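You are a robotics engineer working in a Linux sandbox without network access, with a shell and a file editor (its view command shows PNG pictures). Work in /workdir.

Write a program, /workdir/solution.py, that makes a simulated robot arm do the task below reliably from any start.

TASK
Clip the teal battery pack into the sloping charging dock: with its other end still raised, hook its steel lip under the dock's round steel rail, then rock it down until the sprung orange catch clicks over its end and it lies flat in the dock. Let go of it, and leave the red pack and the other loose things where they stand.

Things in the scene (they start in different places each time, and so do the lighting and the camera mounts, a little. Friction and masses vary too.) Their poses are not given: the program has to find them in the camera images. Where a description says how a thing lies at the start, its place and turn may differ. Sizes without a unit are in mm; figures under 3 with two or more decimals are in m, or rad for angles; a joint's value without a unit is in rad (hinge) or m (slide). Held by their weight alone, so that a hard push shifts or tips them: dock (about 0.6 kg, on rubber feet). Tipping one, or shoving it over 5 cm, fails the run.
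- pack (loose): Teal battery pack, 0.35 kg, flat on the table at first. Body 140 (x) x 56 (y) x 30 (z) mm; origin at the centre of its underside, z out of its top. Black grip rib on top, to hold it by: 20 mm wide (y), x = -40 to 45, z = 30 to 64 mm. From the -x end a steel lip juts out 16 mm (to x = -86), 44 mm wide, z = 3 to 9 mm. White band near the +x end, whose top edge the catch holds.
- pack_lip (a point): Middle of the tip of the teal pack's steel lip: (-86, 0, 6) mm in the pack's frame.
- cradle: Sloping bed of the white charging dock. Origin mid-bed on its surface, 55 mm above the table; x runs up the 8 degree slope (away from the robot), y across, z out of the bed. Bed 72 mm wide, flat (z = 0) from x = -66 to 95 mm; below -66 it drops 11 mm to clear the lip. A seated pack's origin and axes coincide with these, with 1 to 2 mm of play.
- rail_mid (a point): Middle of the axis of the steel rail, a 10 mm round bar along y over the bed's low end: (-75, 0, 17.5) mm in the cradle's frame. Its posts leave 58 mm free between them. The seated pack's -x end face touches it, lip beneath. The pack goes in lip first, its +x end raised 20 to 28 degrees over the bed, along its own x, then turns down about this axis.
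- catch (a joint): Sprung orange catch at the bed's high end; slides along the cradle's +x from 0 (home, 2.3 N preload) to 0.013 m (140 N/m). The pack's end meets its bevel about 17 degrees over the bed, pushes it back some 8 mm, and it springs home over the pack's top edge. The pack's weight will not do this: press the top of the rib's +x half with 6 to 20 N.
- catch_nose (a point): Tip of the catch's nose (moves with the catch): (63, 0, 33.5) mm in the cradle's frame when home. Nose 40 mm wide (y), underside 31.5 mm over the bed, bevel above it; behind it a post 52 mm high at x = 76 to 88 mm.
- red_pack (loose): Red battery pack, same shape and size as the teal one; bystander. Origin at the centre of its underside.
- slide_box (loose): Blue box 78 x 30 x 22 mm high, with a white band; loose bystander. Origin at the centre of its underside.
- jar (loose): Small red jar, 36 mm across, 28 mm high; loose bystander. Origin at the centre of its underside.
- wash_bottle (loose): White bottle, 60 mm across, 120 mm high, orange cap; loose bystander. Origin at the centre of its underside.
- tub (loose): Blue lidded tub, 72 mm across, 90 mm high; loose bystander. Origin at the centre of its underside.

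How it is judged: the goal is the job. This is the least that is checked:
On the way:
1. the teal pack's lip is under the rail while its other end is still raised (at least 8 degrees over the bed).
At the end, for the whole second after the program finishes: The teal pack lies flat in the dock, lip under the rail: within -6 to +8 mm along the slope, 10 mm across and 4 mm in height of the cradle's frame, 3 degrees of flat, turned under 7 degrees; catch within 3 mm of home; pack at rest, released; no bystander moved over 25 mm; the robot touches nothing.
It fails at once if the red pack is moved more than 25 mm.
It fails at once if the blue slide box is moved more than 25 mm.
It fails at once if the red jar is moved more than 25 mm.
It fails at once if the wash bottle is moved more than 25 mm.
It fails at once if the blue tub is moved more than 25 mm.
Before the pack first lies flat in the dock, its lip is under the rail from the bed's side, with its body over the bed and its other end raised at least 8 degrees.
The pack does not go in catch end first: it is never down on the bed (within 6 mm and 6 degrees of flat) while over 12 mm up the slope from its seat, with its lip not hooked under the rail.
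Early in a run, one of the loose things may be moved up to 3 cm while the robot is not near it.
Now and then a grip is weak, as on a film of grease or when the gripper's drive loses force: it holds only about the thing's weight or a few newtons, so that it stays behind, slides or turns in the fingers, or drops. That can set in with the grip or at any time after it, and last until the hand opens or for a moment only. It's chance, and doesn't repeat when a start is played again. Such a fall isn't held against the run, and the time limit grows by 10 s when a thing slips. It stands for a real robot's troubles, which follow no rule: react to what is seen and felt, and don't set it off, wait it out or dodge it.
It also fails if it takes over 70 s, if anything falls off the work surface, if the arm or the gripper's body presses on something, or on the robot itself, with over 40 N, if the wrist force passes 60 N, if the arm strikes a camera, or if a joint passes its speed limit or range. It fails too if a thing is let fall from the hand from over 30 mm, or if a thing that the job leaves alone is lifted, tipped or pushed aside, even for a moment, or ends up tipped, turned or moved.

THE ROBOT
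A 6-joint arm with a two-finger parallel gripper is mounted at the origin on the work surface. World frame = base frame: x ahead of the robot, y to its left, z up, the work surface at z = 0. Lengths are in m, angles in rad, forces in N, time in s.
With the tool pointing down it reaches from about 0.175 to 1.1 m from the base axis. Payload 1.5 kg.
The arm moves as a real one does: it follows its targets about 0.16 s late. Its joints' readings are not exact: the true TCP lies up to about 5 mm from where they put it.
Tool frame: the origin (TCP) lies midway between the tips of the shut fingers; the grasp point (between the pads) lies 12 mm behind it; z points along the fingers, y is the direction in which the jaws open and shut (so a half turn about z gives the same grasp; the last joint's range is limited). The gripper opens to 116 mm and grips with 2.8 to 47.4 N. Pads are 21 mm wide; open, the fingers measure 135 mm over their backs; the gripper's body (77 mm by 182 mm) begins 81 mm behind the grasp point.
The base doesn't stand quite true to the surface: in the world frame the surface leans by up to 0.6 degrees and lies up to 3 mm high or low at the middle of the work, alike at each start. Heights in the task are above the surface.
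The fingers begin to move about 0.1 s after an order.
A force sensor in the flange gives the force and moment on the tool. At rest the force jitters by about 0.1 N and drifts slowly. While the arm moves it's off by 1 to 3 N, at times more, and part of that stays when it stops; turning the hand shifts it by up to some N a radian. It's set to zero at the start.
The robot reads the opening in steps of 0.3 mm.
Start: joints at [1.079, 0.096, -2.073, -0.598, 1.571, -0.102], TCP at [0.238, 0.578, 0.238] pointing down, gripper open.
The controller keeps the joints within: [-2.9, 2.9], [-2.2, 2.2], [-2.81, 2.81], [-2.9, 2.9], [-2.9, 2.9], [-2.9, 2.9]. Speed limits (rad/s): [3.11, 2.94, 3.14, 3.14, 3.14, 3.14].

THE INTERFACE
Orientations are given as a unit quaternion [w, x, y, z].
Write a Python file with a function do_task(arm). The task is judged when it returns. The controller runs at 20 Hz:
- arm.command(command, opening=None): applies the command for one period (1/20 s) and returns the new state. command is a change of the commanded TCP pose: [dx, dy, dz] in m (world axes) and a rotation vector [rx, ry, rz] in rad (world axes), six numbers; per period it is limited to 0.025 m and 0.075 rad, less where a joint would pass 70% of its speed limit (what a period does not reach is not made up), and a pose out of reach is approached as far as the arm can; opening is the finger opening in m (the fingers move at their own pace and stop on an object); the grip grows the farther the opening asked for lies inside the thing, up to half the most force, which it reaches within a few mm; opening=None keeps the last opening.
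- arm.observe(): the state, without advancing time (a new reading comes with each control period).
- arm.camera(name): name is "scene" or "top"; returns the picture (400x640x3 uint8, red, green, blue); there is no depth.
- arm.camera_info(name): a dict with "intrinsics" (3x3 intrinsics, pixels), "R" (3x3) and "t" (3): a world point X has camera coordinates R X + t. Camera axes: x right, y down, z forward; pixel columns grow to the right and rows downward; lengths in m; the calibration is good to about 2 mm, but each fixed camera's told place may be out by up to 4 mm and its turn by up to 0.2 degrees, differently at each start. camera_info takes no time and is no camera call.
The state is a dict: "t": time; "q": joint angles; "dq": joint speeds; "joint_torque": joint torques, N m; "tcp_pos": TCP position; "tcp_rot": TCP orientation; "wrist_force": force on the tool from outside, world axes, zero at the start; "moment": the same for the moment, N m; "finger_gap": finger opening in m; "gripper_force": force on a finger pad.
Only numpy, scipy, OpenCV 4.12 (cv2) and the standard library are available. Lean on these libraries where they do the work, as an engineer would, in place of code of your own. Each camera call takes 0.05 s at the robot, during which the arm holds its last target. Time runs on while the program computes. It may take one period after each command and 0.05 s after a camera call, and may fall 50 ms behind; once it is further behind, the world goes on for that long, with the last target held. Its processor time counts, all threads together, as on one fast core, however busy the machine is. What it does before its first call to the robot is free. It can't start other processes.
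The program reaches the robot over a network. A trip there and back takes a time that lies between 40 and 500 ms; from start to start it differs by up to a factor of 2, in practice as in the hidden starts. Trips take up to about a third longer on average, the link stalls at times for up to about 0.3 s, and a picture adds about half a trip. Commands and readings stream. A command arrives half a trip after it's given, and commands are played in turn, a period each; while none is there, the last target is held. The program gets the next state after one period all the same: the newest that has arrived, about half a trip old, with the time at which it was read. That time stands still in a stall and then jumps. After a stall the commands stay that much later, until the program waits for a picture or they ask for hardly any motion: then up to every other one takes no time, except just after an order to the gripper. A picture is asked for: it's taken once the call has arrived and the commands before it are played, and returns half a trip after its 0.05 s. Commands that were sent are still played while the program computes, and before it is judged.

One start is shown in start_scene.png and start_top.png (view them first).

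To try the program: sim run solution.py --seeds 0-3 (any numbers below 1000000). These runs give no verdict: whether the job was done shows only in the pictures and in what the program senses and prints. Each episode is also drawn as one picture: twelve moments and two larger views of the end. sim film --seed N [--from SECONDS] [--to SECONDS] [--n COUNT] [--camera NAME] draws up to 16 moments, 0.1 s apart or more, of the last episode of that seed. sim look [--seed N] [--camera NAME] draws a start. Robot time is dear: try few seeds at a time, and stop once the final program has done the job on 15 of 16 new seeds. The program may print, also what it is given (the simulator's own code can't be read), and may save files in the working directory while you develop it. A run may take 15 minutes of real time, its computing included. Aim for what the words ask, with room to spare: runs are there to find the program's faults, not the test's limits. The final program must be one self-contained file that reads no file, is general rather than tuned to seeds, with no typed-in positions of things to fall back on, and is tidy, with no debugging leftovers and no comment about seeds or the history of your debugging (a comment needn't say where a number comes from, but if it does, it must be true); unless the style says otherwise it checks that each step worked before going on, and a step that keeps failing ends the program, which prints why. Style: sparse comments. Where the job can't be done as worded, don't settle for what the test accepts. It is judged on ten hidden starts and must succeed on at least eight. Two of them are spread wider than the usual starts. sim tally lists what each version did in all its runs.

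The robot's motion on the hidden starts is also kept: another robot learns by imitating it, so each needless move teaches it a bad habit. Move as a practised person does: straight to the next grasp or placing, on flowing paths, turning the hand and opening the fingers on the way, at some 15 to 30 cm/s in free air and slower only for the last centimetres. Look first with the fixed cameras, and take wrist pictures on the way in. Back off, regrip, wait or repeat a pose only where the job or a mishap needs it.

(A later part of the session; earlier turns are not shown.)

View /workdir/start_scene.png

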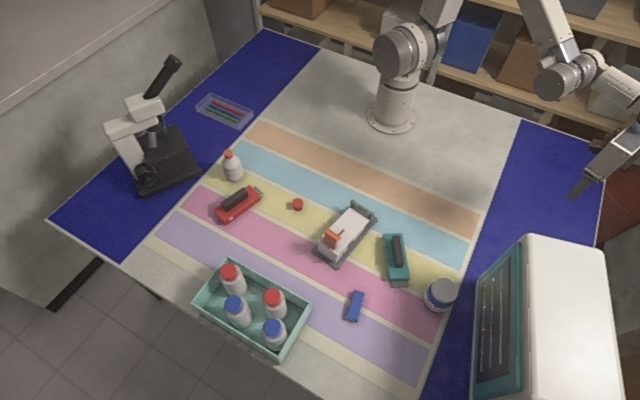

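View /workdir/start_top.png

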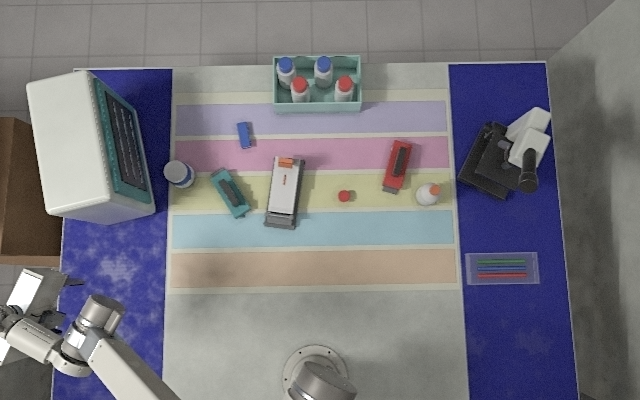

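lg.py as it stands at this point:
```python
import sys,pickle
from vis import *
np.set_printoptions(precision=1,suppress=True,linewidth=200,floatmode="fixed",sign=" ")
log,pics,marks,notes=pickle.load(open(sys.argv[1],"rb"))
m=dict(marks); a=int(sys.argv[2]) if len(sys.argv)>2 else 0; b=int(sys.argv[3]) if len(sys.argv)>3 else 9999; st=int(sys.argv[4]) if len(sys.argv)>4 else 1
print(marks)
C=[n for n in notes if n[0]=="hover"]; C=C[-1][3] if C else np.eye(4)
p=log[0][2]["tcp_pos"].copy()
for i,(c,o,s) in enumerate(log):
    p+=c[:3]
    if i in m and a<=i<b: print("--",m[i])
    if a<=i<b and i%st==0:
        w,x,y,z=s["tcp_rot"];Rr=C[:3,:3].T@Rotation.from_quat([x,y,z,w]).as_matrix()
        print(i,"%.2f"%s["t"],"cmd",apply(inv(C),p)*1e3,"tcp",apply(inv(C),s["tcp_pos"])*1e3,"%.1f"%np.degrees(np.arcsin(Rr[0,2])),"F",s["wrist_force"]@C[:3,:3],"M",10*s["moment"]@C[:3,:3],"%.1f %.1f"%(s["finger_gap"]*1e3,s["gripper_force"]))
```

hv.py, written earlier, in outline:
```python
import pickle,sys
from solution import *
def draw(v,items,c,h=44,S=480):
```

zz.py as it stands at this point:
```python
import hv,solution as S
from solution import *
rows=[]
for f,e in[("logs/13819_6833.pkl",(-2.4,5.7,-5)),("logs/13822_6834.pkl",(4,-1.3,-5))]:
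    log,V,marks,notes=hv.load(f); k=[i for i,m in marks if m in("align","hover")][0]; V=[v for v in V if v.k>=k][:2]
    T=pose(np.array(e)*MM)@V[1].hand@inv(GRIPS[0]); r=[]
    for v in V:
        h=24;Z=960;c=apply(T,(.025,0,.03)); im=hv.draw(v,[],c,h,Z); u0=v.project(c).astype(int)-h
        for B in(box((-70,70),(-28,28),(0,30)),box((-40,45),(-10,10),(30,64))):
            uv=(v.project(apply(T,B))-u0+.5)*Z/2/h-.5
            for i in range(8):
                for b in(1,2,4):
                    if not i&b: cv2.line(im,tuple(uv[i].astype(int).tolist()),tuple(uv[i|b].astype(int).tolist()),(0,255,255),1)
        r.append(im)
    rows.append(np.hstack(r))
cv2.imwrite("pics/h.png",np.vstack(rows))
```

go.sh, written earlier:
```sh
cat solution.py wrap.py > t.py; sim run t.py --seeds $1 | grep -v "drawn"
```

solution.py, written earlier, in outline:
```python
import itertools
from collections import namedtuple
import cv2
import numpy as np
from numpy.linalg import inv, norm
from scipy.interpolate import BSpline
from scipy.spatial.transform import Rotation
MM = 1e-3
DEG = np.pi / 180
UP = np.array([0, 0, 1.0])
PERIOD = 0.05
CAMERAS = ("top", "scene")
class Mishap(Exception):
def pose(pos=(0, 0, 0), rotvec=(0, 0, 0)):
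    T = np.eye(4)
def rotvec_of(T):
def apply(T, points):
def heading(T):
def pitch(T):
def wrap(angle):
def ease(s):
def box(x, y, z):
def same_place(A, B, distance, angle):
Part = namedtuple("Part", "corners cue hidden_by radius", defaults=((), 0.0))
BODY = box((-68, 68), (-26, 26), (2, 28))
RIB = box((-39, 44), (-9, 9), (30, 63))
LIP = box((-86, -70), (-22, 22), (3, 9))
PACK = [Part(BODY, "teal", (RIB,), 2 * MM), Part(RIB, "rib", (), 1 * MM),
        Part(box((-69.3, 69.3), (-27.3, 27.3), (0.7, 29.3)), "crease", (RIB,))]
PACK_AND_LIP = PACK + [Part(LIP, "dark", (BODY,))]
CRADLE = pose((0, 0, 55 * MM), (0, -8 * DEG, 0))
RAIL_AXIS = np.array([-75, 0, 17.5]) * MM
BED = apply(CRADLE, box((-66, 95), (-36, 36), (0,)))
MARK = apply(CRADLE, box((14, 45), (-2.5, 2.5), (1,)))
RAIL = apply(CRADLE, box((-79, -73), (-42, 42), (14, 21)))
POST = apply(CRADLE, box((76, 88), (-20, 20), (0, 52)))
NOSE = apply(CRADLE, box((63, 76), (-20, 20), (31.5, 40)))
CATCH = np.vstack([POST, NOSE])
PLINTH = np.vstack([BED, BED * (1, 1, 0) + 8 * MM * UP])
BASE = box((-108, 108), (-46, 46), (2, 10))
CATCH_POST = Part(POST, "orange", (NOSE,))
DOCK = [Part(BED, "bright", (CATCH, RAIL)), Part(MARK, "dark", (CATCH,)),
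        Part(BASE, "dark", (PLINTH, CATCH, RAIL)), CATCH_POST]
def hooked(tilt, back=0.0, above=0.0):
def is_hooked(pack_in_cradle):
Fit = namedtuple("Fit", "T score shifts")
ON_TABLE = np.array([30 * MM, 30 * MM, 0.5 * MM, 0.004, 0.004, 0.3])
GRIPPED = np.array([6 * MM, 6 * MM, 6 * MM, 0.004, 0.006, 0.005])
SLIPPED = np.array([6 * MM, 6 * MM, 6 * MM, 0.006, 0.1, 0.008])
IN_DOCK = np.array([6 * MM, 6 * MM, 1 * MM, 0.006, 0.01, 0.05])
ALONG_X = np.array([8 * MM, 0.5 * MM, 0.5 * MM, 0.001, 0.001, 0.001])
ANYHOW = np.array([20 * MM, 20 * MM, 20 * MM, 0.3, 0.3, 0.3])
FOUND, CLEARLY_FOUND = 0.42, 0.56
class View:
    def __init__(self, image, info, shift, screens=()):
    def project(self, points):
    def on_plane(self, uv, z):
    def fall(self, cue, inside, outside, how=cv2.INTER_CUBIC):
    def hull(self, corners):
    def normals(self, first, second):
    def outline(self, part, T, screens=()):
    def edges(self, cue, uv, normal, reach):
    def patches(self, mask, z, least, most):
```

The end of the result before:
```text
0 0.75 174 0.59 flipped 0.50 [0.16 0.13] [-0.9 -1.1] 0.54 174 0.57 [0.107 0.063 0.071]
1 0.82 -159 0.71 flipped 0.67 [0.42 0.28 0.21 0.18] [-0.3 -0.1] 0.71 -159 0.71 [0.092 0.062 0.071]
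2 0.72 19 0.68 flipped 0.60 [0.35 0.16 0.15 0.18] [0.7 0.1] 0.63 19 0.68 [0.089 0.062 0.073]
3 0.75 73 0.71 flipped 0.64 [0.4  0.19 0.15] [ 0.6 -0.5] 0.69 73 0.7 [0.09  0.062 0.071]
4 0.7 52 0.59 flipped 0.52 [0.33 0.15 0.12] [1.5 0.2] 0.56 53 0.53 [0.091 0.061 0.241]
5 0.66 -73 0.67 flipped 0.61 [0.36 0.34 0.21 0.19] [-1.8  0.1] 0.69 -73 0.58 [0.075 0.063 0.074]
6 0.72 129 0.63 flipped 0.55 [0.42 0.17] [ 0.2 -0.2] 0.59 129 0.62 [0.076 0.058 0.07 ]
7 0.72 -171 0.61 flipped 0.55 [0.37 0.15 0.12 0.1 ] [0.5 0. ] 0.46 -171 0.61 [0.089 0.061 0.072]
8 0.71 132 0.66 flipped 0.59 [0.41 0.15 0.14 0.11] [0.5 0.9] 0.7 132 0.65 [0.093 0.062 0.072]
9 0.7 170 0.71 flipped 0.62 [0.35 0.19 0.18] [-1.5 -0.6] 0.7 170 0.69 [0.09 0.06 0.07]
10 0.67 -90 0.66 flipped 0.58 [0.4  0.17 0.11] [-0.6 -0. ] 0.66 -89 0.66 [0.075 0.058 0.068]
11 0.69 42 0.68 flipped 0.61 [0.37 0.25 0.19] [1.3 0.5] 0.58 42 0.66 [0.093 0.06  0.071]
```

```bash
cd /workdir; cat > tl.py <<'E'
import pickle
from solution import *
np.set_printoptions(precision=2,suppress=True,linewidth=200)
D=[]
for i in range(12):
  for k in(0,1):
    d=pickle.load(open(f"data/s{i}.pkl","rb")); V=[View(d[n][k],d[n+"_info"],np.zeros(2)) for n in CAMERAS]
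    f=find_dock(V)
    for v,s in zip(V,f.shifts):
        v.shift=s; r,g,b=v.rgb; grey=v.cues["dark"][0][...,1]; sat=np.maximum(r,np.maximum(g,b))-np.minimum(r,np.minimum(g,b))
        v.cues["s1"]=(cv2.merge([-sat,grey]),.4); v.cues["s2"]=(cv2.merge([-sat-.3*grey,grey]),.5); v.cues["s3"]=(cv2.merge([-sat*1.5,grey]),0)
    T=find_flat_pack(V).T
    A=[fit(V,PACK,t,ON_TABLE,.3) for t in(T,T@pose(rotvec=np.pi*UP))]
    D.append((V,A))
print("rib",np.array([A[0].score-A[1].score for V,A in D]))
for c in("dark","crease","s1","s2","s3"):
    sc=np.array([[fit(V,[Part(LIP,c,(BODY,))],a.T,np.full(6,1e-4),reaches=(1.5,)).score for a in A] for V,A in D])
    print(c,sc[:,0]-sc[:,1],"min %.2f"%min(sc[:,0]-sc[:,1]))
E
python3 tl.py
```

```bash
cd /workdir; bash go.sh 0-3
```

```text
rib [0.05 0.06 0.04 0.03 0.04 0.04 0.01 0.03 0.04 0.04 0.04 0.05 0.07 0.06 0.02 0.03 0.03 0.03 0.05 0.04 0.04 0.04 0.05 0.05]
dark [ 0.37  0.37  0.15  0.12  0.35  0.35  0.22  0.21  0.29  0.27  0.14  0.09  0.13  0.14  0.49  0.45  0.4   0.37  0.42  0.42  0.45  0.46 -0.02  0.02] min -0.02
crease [ 0.11  0.1   0.11  0.1   0.14  0.14 -0.01 -0.01  0.07  0.05 -0.01 -0.06  0.06  0.06  0.03  0.01  0.01  0.01  0.14  0.14  0.22  0.23  0.01  0.01] min -0.06
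s1 [0.36 0.34 0.4  0.41 0.32 0.32 0.17 0.16 0.32 0.31 0.16 0.15 0.06 0.06 0.35 0.34 0.4  0.38 0.3  0.3  0.38 0.39 0.08 0.1 ] min 0.06
s2 [0.41 0.37 0.19 0.19 0.31 0.32 0.22 0.21 0.29 0.28 0.21 0.18 0.11 0.11 0.43 0.39 0.46 0.43 0.36 0.38 0.44 0.47 0.03 0.07] min 0.03
s3 [0.29 0.31 0.35 0.33 0.06 0.04 0.08 0.06 0.22 0.22 0.15 0.17 0.01 0.   0.09 0.09 0.23 0.21 0.11 0.12 0.07 0.07 0.08 0.08] min 0.00
```

```text
seed 0: ran (21.09 s, 0.61 s of it while the program computed)
  peaks (forces smoothed over 0.04 s; joint_speed as a share of its limit): {'wrist_N': 20.01, 'joint_speed': 0.42}
  printed:
    pack [ 0.8   1.23 -0.01] -0.2 0.55
    dock [-0.11 -0.43  0.01] 0.2 0.59
    skew 5.0 q6 -2.86
      held scores 0.48 0.59 [0.05 5.12 0.15]
    dock [-0.29  0.37 -0.02] -0.2 0.60
    held [ 4.45 10.68 11.23] [0.05 5.14 0.18] 0.59 lag [0.03 0.66 0.97] q6 -0.23 -0.23
      held scores 0.59 0.61 [ 0.02 -1.43  0.13]
    dock [-0.25  0.91 -0.01] 0.1 0.61
    held [-1.75 -6.21 -8.93] [ 0.   -0.03  0.01] 0.59 lag [0.82 0.06 1.52] q6 -0.24 -0.23
    touch [23.19 -0.72  0.6 ] [ 4.02 -0.44  4.91] [-0.07 -0.67  0.01] 24.2
    touch [3.43 0.43 0.58] [2.25 0.55 0.25] [ 0.07 -0.5   0.02] 24.2
    pressed 41 [ 0.79 -0.24 10.41] [ 9.96  0.96 -3.04] 0.3
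    dock [ 5.68  1.67 -0.01] -0.6 0.69
    final [-0.01 -3.75 -0.16] [ 0.    0.03 -0.28] 0.65 catch -1.1 0.30
    The pack is latched in the dock.
    logs/14259_9297.pkl
seed 1: ran (18.27 s, 0.52 s of it while the program computed)
  peaks (forces smoothed over 0.04 s; joint_speed as a share of its limit): {'wrist_N': 10.85, 'joint_speed': 0.48}
  printed:
    pack [ 0.7  -0.01 -0.01] -0.1 0.71
    dock [ 0.02  0.01 -0.  ] -0.1 0.71
    skew 0.0 q6 -0.72
      held scores 0.57 0.65 [-0.01  3.52  0.26]
    dock [ 0.09 -0.1  -0.  ] 0.0 0.75
    held [13.46 10.34  1.71] [-0.02  3.52  0.33] 0.65 lag [-0.65  0.71  0.41] q6 2.75 2.75
    Attempt 1: the rail was not felt.
    dock [0.45 0.06 0.02] 0.0 0.80
    final [-3.55 -0.22 -0.01] [ 0.03 -0.06 -0.4 ] 0.54 catch 3.1 0.51
    The pack is latched in the dock.
    logs/14256_9299.pkl
seed 2: ran (18.92 s, 0.49 s of it while the program computed)
  peaks (forces smoothed over 0.04 s; joint_speed as a share of its limit): {'wrist_N': 8.21, 'joint_speed': 0.3}
  printed:
    pack [ 0.97 -0.26 -0.  ] 0.8 0.63
    dock [ 3.86 28.18 -0.02] -0.3 0.64
    skew 0.0 q6 -0.41
      held scores 0.68 0.71 [ 0.04  2.35 -0.1 ]
    dock [-0.47  1.25 -0.04] 0.0 0.59
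    held [-2.88  7.82 -7.01] [ 0.01  0.   -0.01] 0.68 lag [0.21 0.11 0.98] q6 0.48 0.48
    touch [-0.41  0.5   0.59] [ 2.35 -0.05  0.22] [-0.08 -0.49  0.01] 24.2
    pressed 61 [ 4.71 -1.7  10.1 ] [ 7.77  0.02 -0.85] 0.3
    dock [7.08 2.32 0.02] -0.4 0.55
    final [-0.06 -2.98  0.03] [ 0.05 -0.04 -0.15] 0.56 catch 0.7 0.34
    The pack is latched in the dock.
    logs/14257_9304.pkl
seed 3: ran (24.96 s, 1.11 s of it while the program computed)
  peaks (forces smoothed over 0.04 s; joint_speed as a share of its limit): {'wrist_N': 43.12, 'joint_speed': 0.53}
  printed:
    pack [-6.04 18.59 -0.02] 0.1 0.68
    pack [-0.15  0.04 -0.  ] 0.1 0.68
    dock [ 0.03 -0.05  0.01] 0.4 0.66
    skew 0.0 q6 -1.81
      held scores 0.69 0.69 [ 0.01 -0.3  -0.09]
    dock [0.05 0.24 0.02] 0.3 0.61
    held [ 4.16 -0.37 -5.  ] [ 0.   -0.03 -0.04] 0.69 lag [-0.35  0.37  1.05] q6 -0.30 -0.30
    touch [0.91 0.32 0.51] [2.1  0.13 0.01] [ 0.03 -0.56 -0.08] 24.2
    Attempt 1: the pack jammed on its way down.
    dock [-0.51 -0.68  0.04] 0.8 0.64
    final [-3.99 -2.2  -0.03] [-0.03 -0.06 -0.54] 0.34 catch -0.2 0.28
    relocate 0.7232064237008179
    found [561.27 -72.98  76.87] [  0.37 -25.88   0.73] 0.7232064237008179 [ 1.11 -1.26 21.93] [ -0.24 -17.86  -1.53]
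    skew 0.0 q6 -0.29
    pressed 73 [ 3.29 -0.46 10.19] [ 5.69 -0.96 -0.14] 0.5
    dock [ 3.72 -0.4  -0.01] 0.8 0.58
    final [-2.32  1.23 -0.  ] [ 0.01  0.05 -1.4 ] 0.62 catch -1.0 0.31
    The pack is latched in the dock.
    logs/14262_9307.pkl
4 run
```

```bash
cd /workdir; sed -i 's/v.screens=\[apply.*/v.screens=robot_solids(v.hand,s["q"],s["finger_gap"])/' hv.py
cat > rk.py <<'E'
import pickle,sys,numpy as np
np.set_printoptions(precision=1,suppress=True,linewidth=200,floatmode="fixed",sign=" ")
for f in sys.argv[1:]:
    log,pics,marks,notes=pickle.load(open(f,"rb")); print(f,marks)
    for n in notes:
        if n[0]=="rock": print(n[1],"%.1f"%n[2],"piv",n[3],"give",n[4],"F",n[5])
E
python3 hv.py logs/14259_9297.pkl logs/14256_9299.pkl logs/14257_9304.pkl logs/14262_9307.pkl; python3 rk.py logs/14257_9304.pkl logs/14262_9307.pkl; python3 lg.py logs/14257_9304.pkl 175 285 3;  python3 lg.py logs/14256_9299.pkl 95 300 4
```

View /workdir/pics/h.png

```text
logs/14257_9304.pkl [(0, 'approach'), (53, 'grasp'), (73, 'close'), (83, 'carry'), (123, 'align'), (126, 'hook'), (175, 'rock'), (213, 'press'), (274, 'release')]
3 24.3 piv [-0.3  0.5  0.6] give [ 0.0  0.0  0.0] F [ 3.1 -0.3  1.8]
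6 24.3 piv [-0.9  0.6  0.4] give [ 0.1  0.0  0.0] F [ 4.1  0.0  3.4]
9 24.2 piv [-1.9  0.6 -0.1] give [ 0.3 -0.0  0.0] F [ 3.5  0.2  2.3]
12 22.9 piv [-4.5  0.7 -2.3] give [ 1.0 -0.1  0.2] F [ 3.0  0.2  8.9]
15 21.4 piv [-3.3  0.7 -2.7] give [ 1.8 -0.2  0.7] F [-2.5 -0.6  4.0]
18 19.7 piv [-0.3  0.6 -0.9] give [ 2.2 -0.3  1.0] F [-3.1  0.5  3.3]
21 17.3 piv [ 0.8  0.5 -0.3] give [ 2.4 -0.4  1.2] F [-3.3  0.6  2.9]
24 14.7 piv [ 1.5  0.4  0.2] give [ 2.4 -0.5  1.2] F [-2.9 -0.0  3.5]
27 12.3 piv [ 2.9  0.7  1.2] give [ 2.3 -0.5  1.2] F [-4.1  0.0  7.8]
30 9.1 piv [ 2.7  0.7  1.4] give [ 2.1 -0.7  1.1] F [ 2.3  2.7 -0.3]
33 6.4 piv [ 3.2  0.4  1.3] give [ 1.8 -0.7  1.0] F [-0.2  1.7  2.3]
36 4.1 piv [ 3.3  0.3  1.5] give [ 1.6 -0.8  0.8] F [ 1.0  1.1  1.2]
logs/14262_9307.pkl [(0, 'approach'), (69, 'grasp'), (88, 'close'), (98, 'carry'), (144, 'align'), (147, 'hook'), (192, 'rock'), (216, 'release'), (240, 'grasp'), (257, 'close'), (266, 'rock'), (298, 'press'), (371, 'release')]
3 24.3 piv [-0.5  0.3  0.4] give [ 0.0  0.0  0.0] F [ 2.9  0.3  1.5]
6 24.3 piv [-1.0  0.2  0.2] give [ 0.0  0.0  0.0] F [ 4.2  0.0  3.2]
9 23.7 piv [-1.4  0.2 -0.0] give [ 0.3 -0.0  0.0] F [ 6.0 -0.4  5.1]
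12 22.0 piv [-5.0  0.1 -3.1] give [ 1.2 -0.0  0.5] F [ 0.3  0.6 -0.2]
15 20.7 piv [-1.1 -0.3 -0.9] give [ 1.8 -0.0  0.8] F [-0.1 -0.1  0.6]
18 18.8 piv [ 0.1 -0.5 -0.1] give [ 2.0  0.0  0.9] F [-2.9 -0.7  6.1]
21 17.0 piv [ 3.3 -0.9  2.0] give [ 1.9  0.2  1.1] F [-7.4  1.1 20.1]
24 14.6 piv [ 7.0 -1.4  4.3] give [ 1.2  0.3  1.6] F [-7.3  1.9 28.7]
3 18.0 piv [-0.5  1.1 -0.6] give [ 0.0  0.0  0.0] F [-3.6 -1.0  2.9]
6 18.0 piv [-0.2  1.2 -0.9] give [-0.0  0.0  0.0] F [-5.1 -1.0  4.7]
9 17.6 piv [ 0.7  1.2 -1.1] give [ 0.0 -0.1  0.1] F [-4.5 -1.0  6.1]
12 16.1 piv [ 2.1  1.0 -1.0] give [-0.1 -0.2  0.3] F [-5.5  0.3  1.8]
15 14.6 piv [ 3.1  1.2 -0.0] give [-0.3 -0.4  0.4] F [-4.5  0.2  0.0]
18 12.6 piv [ 3.4  1.1  0.4] give [-0.5 -0.6  0.5] F [-4.8  0.2  3.4]
21 10.3 piv [ 5.5  0.1  1.9] give [-1.2 -0.6  0.4] F [-5.3 -0.1 -2.4]
24 7.9 piv [ 5.0  0.1  1.5] give [-1.7 -0.6  0.2] F [-0.8  0.3  2.0]
27 5.7 piv [ 5.2  0.0  1.8] give [-2.2 -0.7  0.0] F [ 0.6  1.0  3.1]
30 3.5 piv [ 5.3 -0.0  1.9] give [-2.8 -0.7 -0.2] F [ 0.9  1.3  4.0]
[(0, 'approach'), (53, 'grasp'), (73, 'close'), (83, 'carry'), (123, 'align'), (126, 'hook'), (175, 'rock'), (213, 'press'), (274, 'release')]
-- rock
177 10.68 cmd [-1.6 -7.0 75.9] tcp [-3.1 -6.6 77.1] 24.3 F [ 2.0 -1.8 -1.1] M [-1.5 -2.3 -0.6] 19.8 23.6
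180 10.86 cmd [ 3.5 -7.0 76.2] tcp [-4.1 -6.5 76.6] 24.3 F [ 2.2 -1.5  0.3] M [-0.3 -3.3 -0.3] 19.8 23.6
183 11.00 cmd [ 5.3 -7.1 74.1] tcp [-4.6 -6.5 76.3] 24.2 F [ 2.4 -1.9 -0.6] M [-0.8 -2.3 -0.4] 19.8 23.6
186 11.16 cmd [ 7.9 -7.2 71.4] tcp [-5.7 -5.8 72.2] 22.9 F [-0.7 -2.7  4.6] M [-4.9  2.8 -0.4] 19.8 23.7
189 11.30 cmd [10.7 -7.3 68.6] tcp [-2.6 -5.9 70.7] 21.4 F [-2.2 -1.0 -1.7] M [-0.2  7.0 -0.0] 19.8 23.7
192 11.45 cmd [13.1 -7.4 65.2] tcp [ 1.6 -6.0 70.4] 19.7 F [-5.0 -1.5  0.1] M [ 0.1  8.3 -0.1] 19.8 23.7
195 11.60 cmd [15.1 -7.5 61.5] tcp [ 4.1 -6.3 67.7] 17.3 F [-4.9 -0.9 -0.2] M [-0.0  8.2 -0.1] 19.8 23.7
198 11.75 cmd [16.7 -7.5 57.7] tcp [ 6.9 -6.3 64.9] 14.7 F [-3.9 -0.7  1.0] M [-0.1  7.6 -0.1] 19.8 23.7
201 11.89 cmd [17.9 -7.6 54.2] tcp [10.1 -6.0 62.8] 12.3 F [-5.6 -2.1  4.9] M [-1.6  5.4 -0.7] 19.8 23.7
204 12.06 cmd [18.6 -7.7 51.0] tcp [11.8 -6.3 58.1] 9.1 F [-2.3 -1.0 -1.4] M [ 1.0  4.4  0.3] 19.8 23.7
207 12.21 cmd [19.1 -7.8 48.5] tcp [13.5 -6.4 54.5] 6.4 F [-0.8 -0.9 -1.2] M [ 2.0  2.2  0.2] 19.8 23.7
210 12.36 cmd [19.1 -7.8 47.0] tcp [14.8 -6.6 51.5] 4.1 F [-0.8  0.1 -1.8] M [ 1.3 -0.1  0.4] 19.8 23.7
-- press
213 12.51 cmd [19.0 -7.8 46.4] tcp [15.9 -6.8 49.6] 2.2 F [-1.8 -1.4 -2.4] M [ 0.1  2.4  0.6] 19.8 23.7
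216 12.66 cmd [19.0 -7.8 45.7] tcp [17.4 -7.0 48.9] 0.9 F [-3.6 -1.6 -1.8] M [-0.1  6.0  0.3] 19.8 23.7
219 12.78 cmd [19.0 -7.8 45.0] tcp [18.9 -7.1 49.2] 0.4 F [-3.5 -0.5 -3.0] M [-0.2  5.6  0.1] 19.8 23.7
222 12.94 cmd [19.0 -7.8 44.4] tcp [19.6 -7.1 48.5] 0.2 F [-3.5 -1.4 -1.2] M [ 0.1  4.9  0.1] 19.8 23.7
225 13.10 cmd [19.0 -7.8 43.7] tcp [19.7 -7.3 47.0] 0.2 F [-1.6 -0.9 -0.9] M [ 0.4  1.6  0.2] 19.8 23.7
228 13.24 cmd [19.0 -7.8 43.2] tcp [19.7 -7.4 46.1] 0.1 F [-0.9 -1.1 -0.8] M [ 0.5 -1.7  0.1] 19.8 23.7
231 13.41 cmd [19.0 -7.8 42.6] tcp [19.7 -7.5 45.2] 0.1 F [ 1.7 -1.2  0.1] M [ 0.7 -6.2  0.2] 19.8 23.7
234 13.55 cmd [19.0 -7.8 42.2] tcp [19.9 -7.5 44.8] 0.1 F [-0.2 -2.5  3.0] M [-2.4 -0.1  0.5] 19.8 23.7
237 13.68 cmd [19.0 -7.8 42.0] tcp [20.1 -7.4 44.5] 0.1 F [-0.2 -2.7  4.9] M [-3.4  2.2  0.6] 19.8 23.7
240 13.85 cmd [19.0 -7.8 41.8] tcp [20.3 -7.2 44.0] 0.2 F [ 1.2 -3.4  5.2] M [-3.8 -0.2  0.7] 19.8 23.7
243 14.01 cmd [19.0 -7.8 41.7] tcp [20.5 -7.2 43.7] 0.2 F [ 1.8 -3.4  5.4] M [-4.4 -2.0  0.8] 19.8 23.7
246 14.15 cmd [19.0 -7.8 41.6] tcp [20.5 -7.2 43.6] 0.3 F [ 2.1 -3.3  5.8] M [-4.8 -1.9  0.9] 19.8 23.7
249 14.29 cmd [19.0 -7.8 41.5] tcp [20.6 -7.1 43.5] 0.3 F [ 2.3 -3.5  5.5] M [-4.9 -2.5  0.8] 19.8 23.7
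252 14.46 cmd [19.0 -7.8 41.4] tcp [20.6 -7.1 43.4] 0.3 F [ 2.4 -3.1  6.4] M [-5.2 -2.5  0.9] 19.8 23.7
255 14.61 cmd [19.0 -7.8 41.4] tcp [20.6 -7.1 43.4] 0.3 F [ 2.9 -3.2  6.3] M [-5.1 -3.0  0.9] 19.8 23.7
258 14.75 cmd [19.0 -7.8 41.3] tcp [20.6 -7.1 43.3] 0.3 F [ 3.3 -3.4  6.1] M [-5.2 -3.4  0.9] 19.8 23.7
261 14.90 cmd [19.0 -7.8 41.2] tcp [20.7 -7.1 43.3] 0.3 F [ 3.0 -3.1  6.1] M [-5.1 -3.8  0.9] 19.8 23.7
264 15.06 cmd [19.0 -7.8 41.2] tcp [20.7 -7.1 43.2] 0.3 F [ 2.8 -3.3  6.4] M [-5.4 -3.7  1.0] 19.8 23.7
267 15.19 cmd [19.0 -7.8 41.1] tcp [20.7 -7.1 43.2] 0.3 F [ 2.9 -3.4  6.2] M [-5.3 -4.3  0.9] 19.8 23.7
270 15.35 cmd [19.0 -7.8 41.1] tcp [20.7 -7.1 43.2] 0.3 F [ 2.4 -3.3  6.3] M [-5.6 -3.9  0.9] 19.8 23.7
273 15.49 cmd [19.0 -7.8 41.1] tcp [20.7 -7.1 43.1] 0.3 F [ 3.2 -3.3  7.0] M [-5.6 -4.4  1.0] 19.8 23.7
-- release
276 15.62 cmd [19.0 -7.8 41.8] tcp [20.7 -7.1 43.1] 0.3 F [ 2.9 -3.3  7.1] M [-5.7 -4.2  0.9] 19.8 23.7
279 15.81 cmd [19.0 -7.8 42.6] tcp [20.2 -6.7 42.8] 0.2 F [-2.2 -0.3 -1.0] M [ 0.1  1.6 -0.2] 21.9 0.0
282 15.95 cmd [19.0 -7.8 45.3] tcp [20.2 -6.7 42.7] 0.2 F [-1.4 -0.6  0.8] M [-0.2  0.7 -0.2] 38.3 0.0
[(0, 'approach'), (62, 'grasp'), (82, 'close'), (93, 'carry'), (166, 'align'), (169, 'hook'), (258, 'release')]
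96 6.03 cmd [  -7.0 -133.1    5.5] tcp [  -7.8 -134.0  -13.2] -7.7 F [-4.1 -1.3  9.6] M [-1.5  5.9 -0.2] 20.1 23.3
100 6.22 cmd [   0.9 -130.3   59.3] tcp [  -7.9 -133.9  -13.2] -7.7 F [-1.1 -0.2 -1.9] M [-0.6 -1.8  0.1] 20.1 23.3
104 6.41 cmd [   5.8 -126.1   89.8] tcp [ -10.2 -130.3    5.4] -8.6 F [-1.9  0.4 -4.6] M [-0.3 -1.1  0.1] 20.1 23.3
108 6.63 cmd [   8.3 -122.4  104.4] tcp [  -4.2 -124.7   59.3] -8.8 F [-2.4  0.4 -3.3] M [ 0.2 -0.4  0.1] 20.1 23.3
112 6.83 cmd [  10.4 -117.8  115.4] tcp [   1.1 -121.3   85.7] -10.4 F [-3.7  1.0 -4.1] M [-0.2 -1.1 -0.0] 20.1 23.3
116 7.03 cmd [  12.3 -111.1  123.4] tcp [   2.9 -117.2   99.7] -12.7 F [-3.6  0.9 -4.4] M [-0.6 -1.7 -0.2] 20.1 23.3
120 7.23 cmd [  13.9 -101.8  126.4] tcp [   5.2 -112.3  110.2] -14.2 F [-4.1  0.9 -4.2] M [-1.6 -2.0 -0.1] 20.1 23.3
124 7.44 cmd [ 15.2 -92.6 128.3] tcp [   8.5 -103.0  117.5] -14.8 F [-4.7  2.3 -3.0] M [-2.5 -2.1 -0.1] 20.1 23.3
128 7.60 cmd [ 16.6 -83.6 130.2] tcp [ 10.3 -94.2 119.7] -14.5 F [-4.3  2.5 -3.8] M [-3.1 -2.0 -0.2] 20.1 23.3
132 7.83 cmd [ 17.9 -74.6 132.0] tcp [ 15.3 -85.2 124.6] -12.2 F [-4.8  3.6 -2.9] M [-4.4 -1.4 -0.1] 20.1 23.3
136 8.04 cmd [ 19.3 -65.5 133.9] tcp [ 17.0 -76.1 127.7] -9.1 F [-4.9  3.4 -3.2] M [-5.4 -0.1 -0.1] 20.1 23.3
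140 8.22 cmd [ 20.7 -56.0 135.9] tcp [ 18.1 -68.0 129.2] -5.3 F [-4.2  4.3 -3.4] M [-5.7  1.1 -0.0] 20.1 23.3
144 8.43 cmd [ 22.3 -45.9 137.9] tcp [ 19.6 -58.7 131.2] -0.0 F [-3.3  4.5 -3.8] M [-5.8  2.7  0.0] 20.1 23.3
148 8.62 cmd [ 23.9 -34.6 140.3] tcp [ 20.9 -50.2 132.9] 5.0 F [-3.4  5.2 -4.0] M [-5.5  4.4 -0.1] 20.1 23.3
152 8.82 cmd [ 25.9 -21.0 142.4] tcp [ 21.4 -42.9 135.1] 10.9 F [-3.4  3.8 -3.3] M [-5.1  6.4 -0.2] 20.1 23.3
156 9.04 cmd [ 26.1  -5.4 130.4] tcp [ 23.8 -31.2 140.2] 16.8 F [-2.1  4.9 -4.0] M [-3.1  7.7 -0.3] 20.1 23.3
160 9.24 cmd [ 23.0  -0.2 104.2] tcp [ 26.2 -17.1 141.4] 21.1 F [-1.3  5.6 -2.6] M [-1.3  8.8 -0.5] 20.1 23.3
164 9.42 cmd [21.7 -0.0 95.2] tcp [ 25.7  -3.4 126.8] 23.3 F [-1.5  6.6 -2.9] M [ 0.8  9.2 -0.2] 20.1 23.3
-- align
168 9.63 cmd [21.7 -0.0 95.0] tcp [  21.4    2.1  101.0] 23.4 F [-1.9  5.8 -3.6] M [ 0.4 10.3 -0.5] 20.1 23.3
-- hook
172 10.62 cmd [19.3 -1.0 93.3] tcp [ 21.2   0.8  95.2] 23.8 F [-0.9  5.9 -3.2] M [ 0.5  9.8 -0.6] 20.1 23.3
176 10.82 cmd [13.2 -3.3 88.9] tcp [ 21.4   0.8  95.3] 23.9 F [-1.1  5.8 -3.2] M [ 0.6  9.9 -0.6] 20.1 23.3
180 11.01 cmd [ 6.9 -5.4 84.6] tcp [22.0 -0.3 94.9] 24.6 F [-0.8  5.8 -3.1] M [ 0.6  9.0 -0.6] 20.1 23.3
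184 11.20 cmd [ 0.3 -6.9 80.5] tcp [14.1 -3.0 89.4] 25.4 F [-1.6  5.6 -3.0] M [ 0.5 10.5 -0.6] 20.1 23.3
188 11.41 cmd [-7.0 -7.1 77.2] tcp [ 6.8 -5.4 84.3] 26.6 F [-1.0  5.7 -3.6] M [ 0.6 10.4 -0.6] 20.1 23.3
192 11.61 cmd [-14.2  -7.1  74.0] tcp [-0.7 -6.6 80.0] 27.3 F [-1.8  5.9 -3.5] M [ 0.5 10.7 -0.7] 20.1 23.3
196 11.82 cmd [-18.5  -7.1  72.1] tcp [-8.3 -6.7 77.2] 27.4 F [-1.4  5.5 -3.2] M [ 0.6 10.7 -0.6] 20.1 23.3
200 12.01 cmd [-20.2  -7.1  71.3] tcp [-14.8  -6.7  74.3] 27.4 F [-0.9  5.0 -3.4] M [ 0.6 10.8 -0.6] 20.1 23.3
204 12.21 cmd [-21.4  -7.1  70.8] tcp [-18.5  -6.7  72.6] 27.4 F [-1.1  6.0 -3.2] M [ 0.6 10.7 -0.6] 20.1 23.3
208 12.40 cmd [-22.5  -7.1  70.3] tcp [-19.9  -6.7  72.1] 27.4 F [-1.3  5.3 -2.8] M [ 0.6 10.7 -0.6] 20.1 23.3
212 12.60 cmd [-23.6  -7.1  69.8] tcp [-21.1  -6.7  71.5] 27.4 F [-1.3  6.0 -2.3] M [ 0.7 10.7 -0.6] 20.1 23.3
216 12.81 cmd [-24.7  -7.1  69.3] tcp [-22.3  -6.7  70.9] 27.4 F [-1.5  6.3 -2.9] M [ 0.6 10.7 -0.6] 20.1 23.3
220 12.98 cmd [-25.8  -7.1  68.8] tcp [-23.3  -6.7  70.5] 27.4 F [-0.9  5.5 -3.3] M [ 0.6 10.6 -0.6] 20.1 23.3
224 13.21 cmd [-26.9  -7.1  68.3] tcp [-24.5  -6.7  69.9] 27.4 F [-1.5  5.7 -2.4] M [ 0.6 10.8 -0.5] 20.1 23.3
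228 13.40 cmd [-28.0  -7.1  67.8] tcp [-25.6  -6.7  69.5] 27.4 F [-1.0  5.5 -2.7] M [ 0.6 10.7 -0.5] 20.1 23.3
232 13.58 cmd [-29.1  -7.1  67.4] tcp [-26.6  -6.7  69.0] 27.4 F [-1.4  5.7 -2.9] M [ 0.6 10.7 -0.6] 20.1 23.3
236 13.80 cmd [-30.2  -7.1  66.9] tcp [-27.8  -6.7  68.5] 27.4 F [-0.7  5.9 -3.6] M [ 0.6 10.5 -0.7] 20.1 23.3
240 14.02 cmd [-30.2  -7.1  66.9] tcp [-28.9  -6.7  68.0] 27.4 F [-1.1  5.9 -3.8] M [ 0.6 10.7 -0.6] 20.1 23.3
244 14.21 cmd [-30.2  -7.1  66.3] tcp [-29.7  -6.7  67.6] 27.4 F [-1.0  6.1 -3.2] M [ 0.6 10.7 -0.6] 20.1 23.3
248 14.40 cmd [-30.6  -7.1  63.9] tcp [-29.7  -6.7  67.6] 27.4 F [-1.1  6.1 -3.3] M [ 0.6 10.6 -0.6] 20.1 23.3
252 14.61 cmd [-30.9  -7.1  61.5] tcp [-30.1  -6.6  66.6] 27.4 F [-1.0  6.2 -3.2] M [ 0.5 10.5 -0.6] 20.1 23.3
256 14.81 cmd [-31.2  -7.1  59.1] tcp [-31.4  -6.1  63.6] 27.3 F [-1.2  5.5 -3.4] M [ 0.6 10.6 -0.5] 20.1 23.3
-- release
260 15.01 cmd [-31.7  -7.1  59.2] tcp [-31.4  -6.0  62.9] 27.6 F [-0.2  2.9  9.1] M [-5.0 -1.4 -2.0] 19.8 23.7
264 15.21 cmd [-32.0  -7.1  59.9] tcp [-30.8  -6.1  61.6] 27.8 F [-1.2  5.5  0.8] M [ 0.6  4.5 -0.6] 21.9 0.0
268 15.38 cmd [-35.4  -7.1  66.2] tcp [-31.5  -6.0  60.4] 27.6 F [-0.5  5.2  0.8] M [ 0.6  4.6 -0.7] 41.1 0.0
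272 15.60 cmd [-54.2  -5.8  94.8] tcp [-32.3  -6.4  59.3] 27.3 F [-1.1  5.4  0.4] M [ 0.6  4.7 -0.5] 43.9 0.0
276 15.81 cmd [-81.1  -1.4 119.2] tcp [-35.7  -8.3  71.0] 27.4 F [ 0.1  5.9 -0.8] M [ 0.4  4.3 -0.6] 43.9 0.0
280 15.98 cmd [-101.6    3.9  126.6] tcp [-50.7  -7.2  93.7] 27.5 F [-0.7  5.3  0.3] M [ 0.5  4.4 -0.6] 43.9 0.0
```

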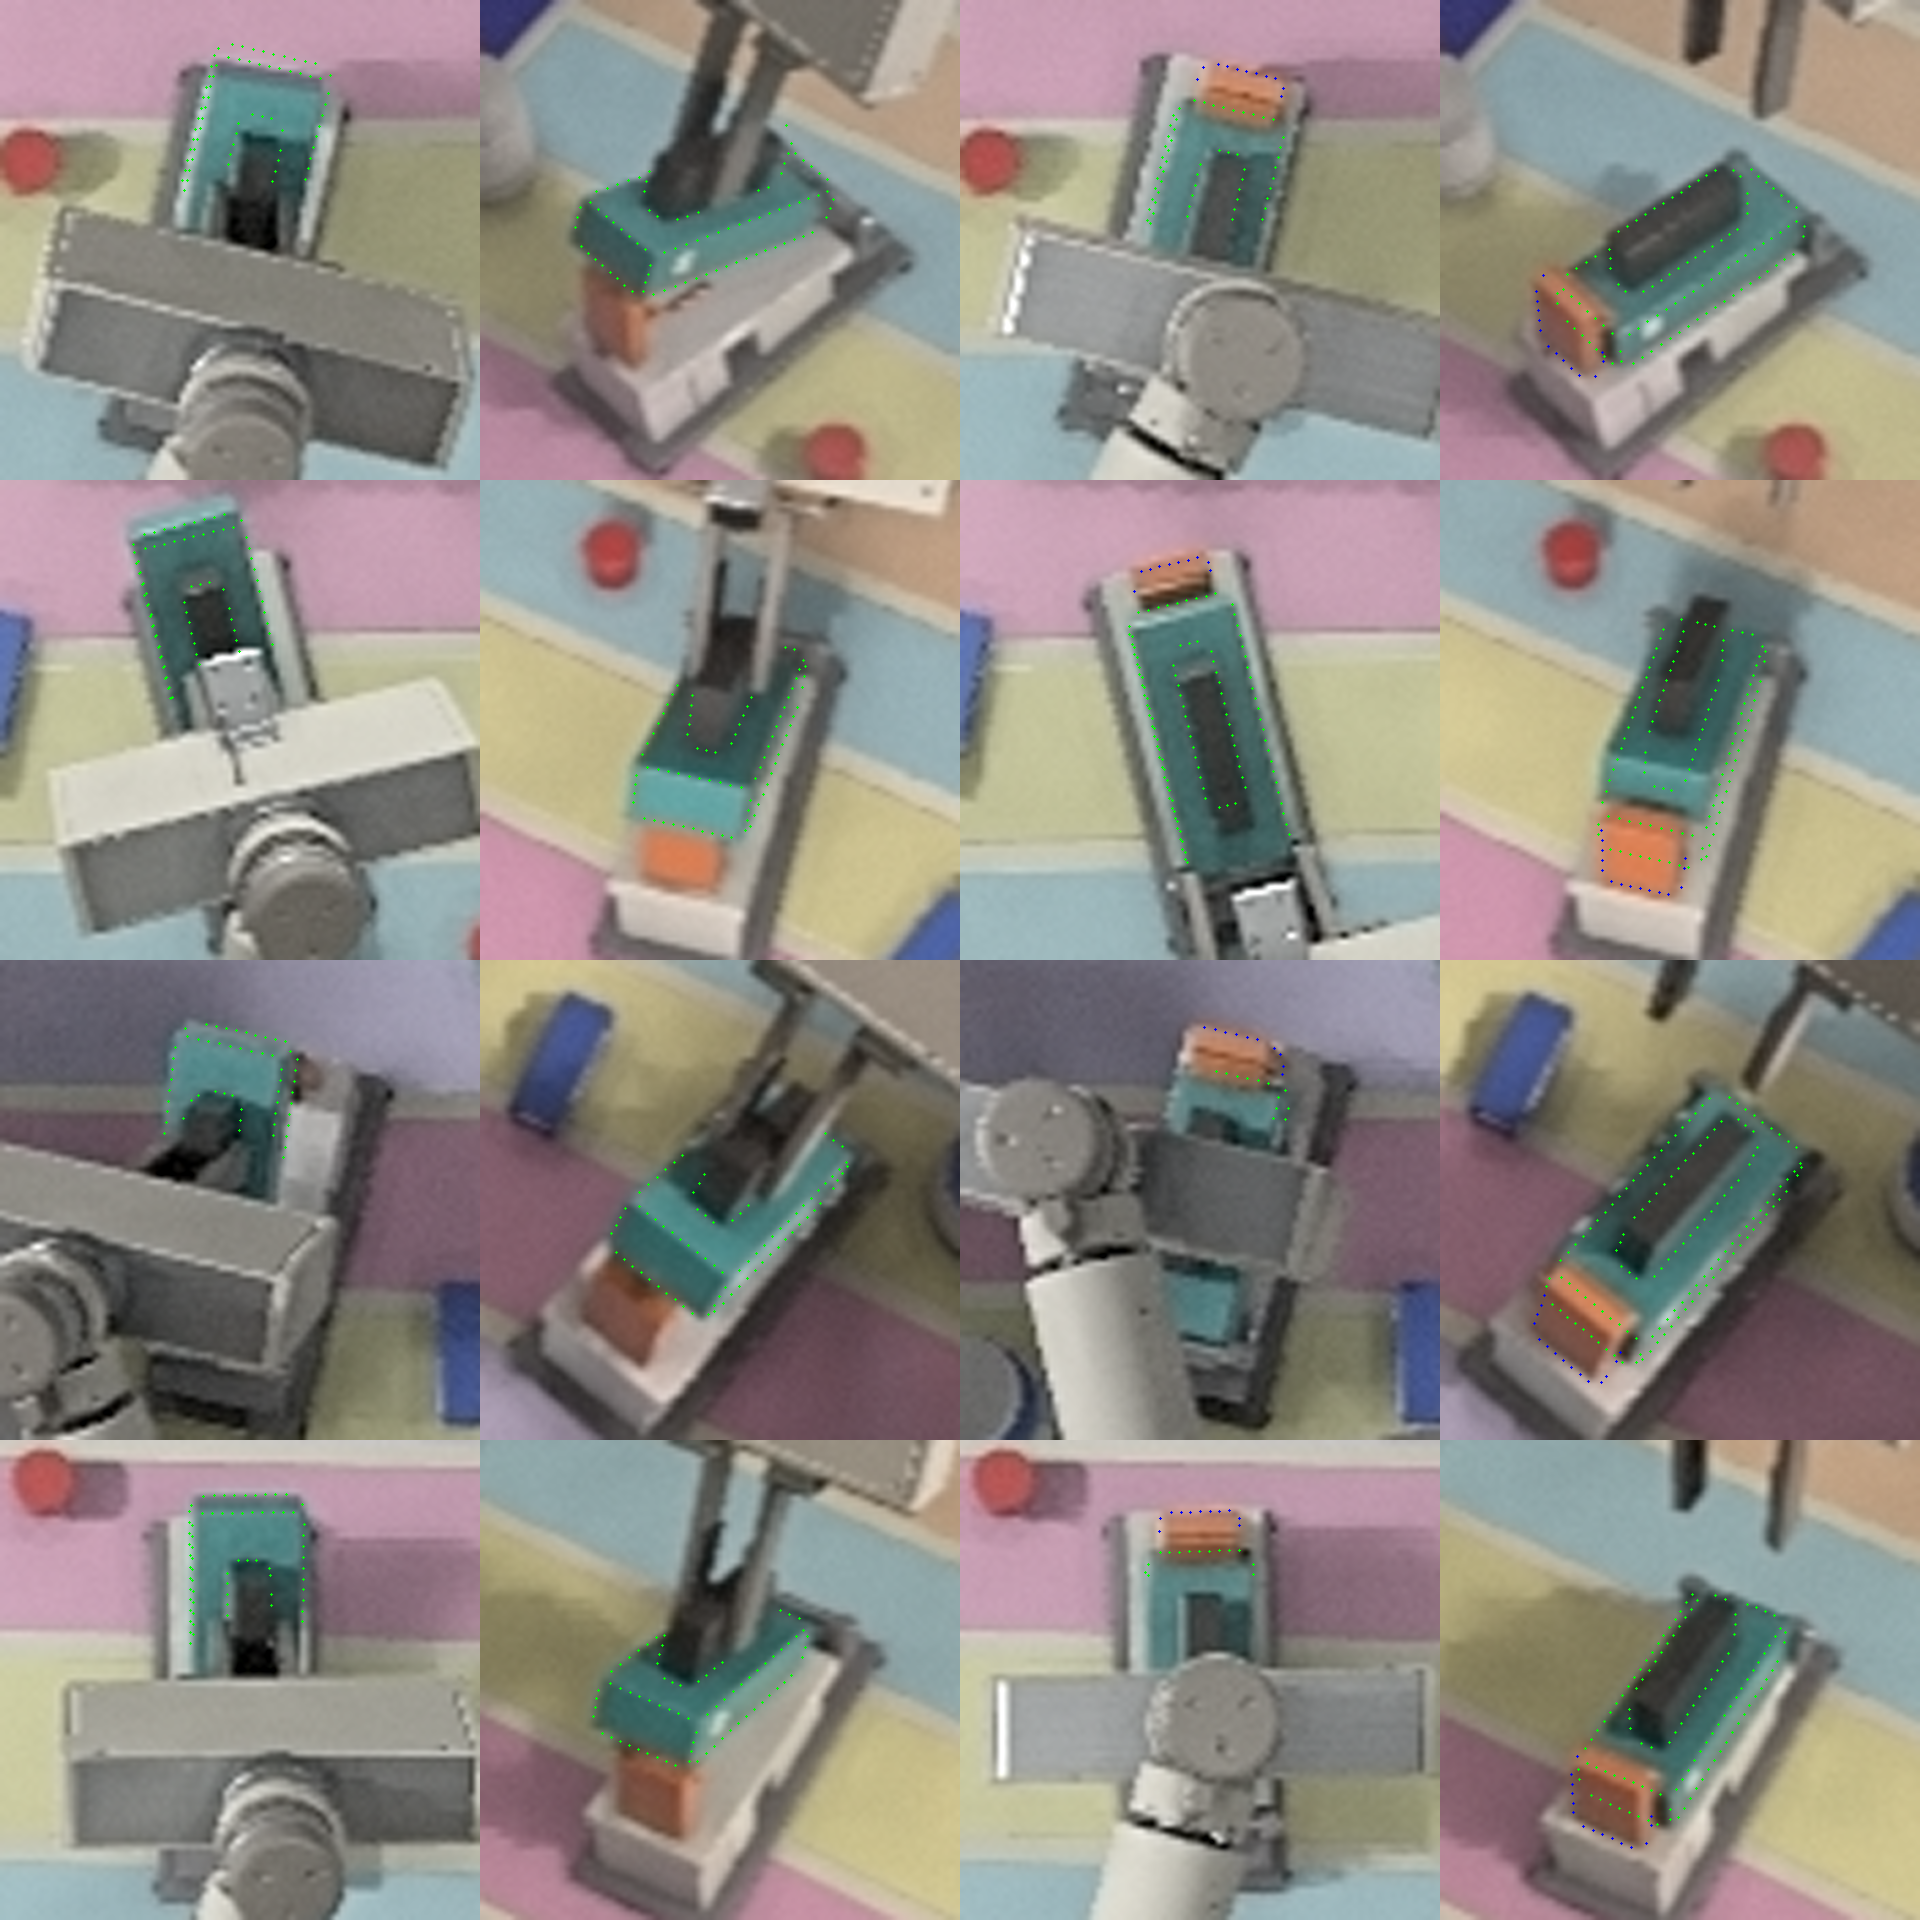

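```bash
cd /workdir; sim film --seed 1 --from 10.3 --to 17.5 --n 4 --camera scene; cat > zz.py <<'E'
import hv,sys,solution as S
from solution import *
rows=[]
for f in sys.argv[1:]:
    log,V,marks,notes=hv.load(f); k=[i for i,m in marks if m in("align","hover")][0]; V=[v for v in V if v.k>=k][:2]
    T=[n for n in notes if n[0]=="hover"][0][1]; r=[]
    for v in V:
        h=32;Z=960;c=apply(T,(.0,0,.03)); im=hv.draw(v,[],c,h,Z); u0=v.project(c).astype(int)-h
        for B in(box((-70,70),(-28,28),(0,30)),box((-40,45),(-10,10),(30,64))):
            uv=(v.project(apply(T,B))-u0+.5)*Z/2/h-.5
            for i in range(8):
                for b in(1,2,4):
                    if not i&b: cv2.line(im,tuple(uv[i].astype(int).tolist()),tuple(uv[i|b].astype(int).tolist()),(0,255,255),1)
        r.append(im)
    rows.append(np.hstack(r))
cv2.imwrite("pics/h.png",np.vstack(rows))
E
python3 zz.py logs/14256_9299.pkl; ls -t pics | head -3
```

View /workdir/pics/h.png

View /workdir/pics/part_4_1.png

```text
picture: /workdir/pics/part_4_1.png
h.png
part_4_1.png
film_22_3.png
```

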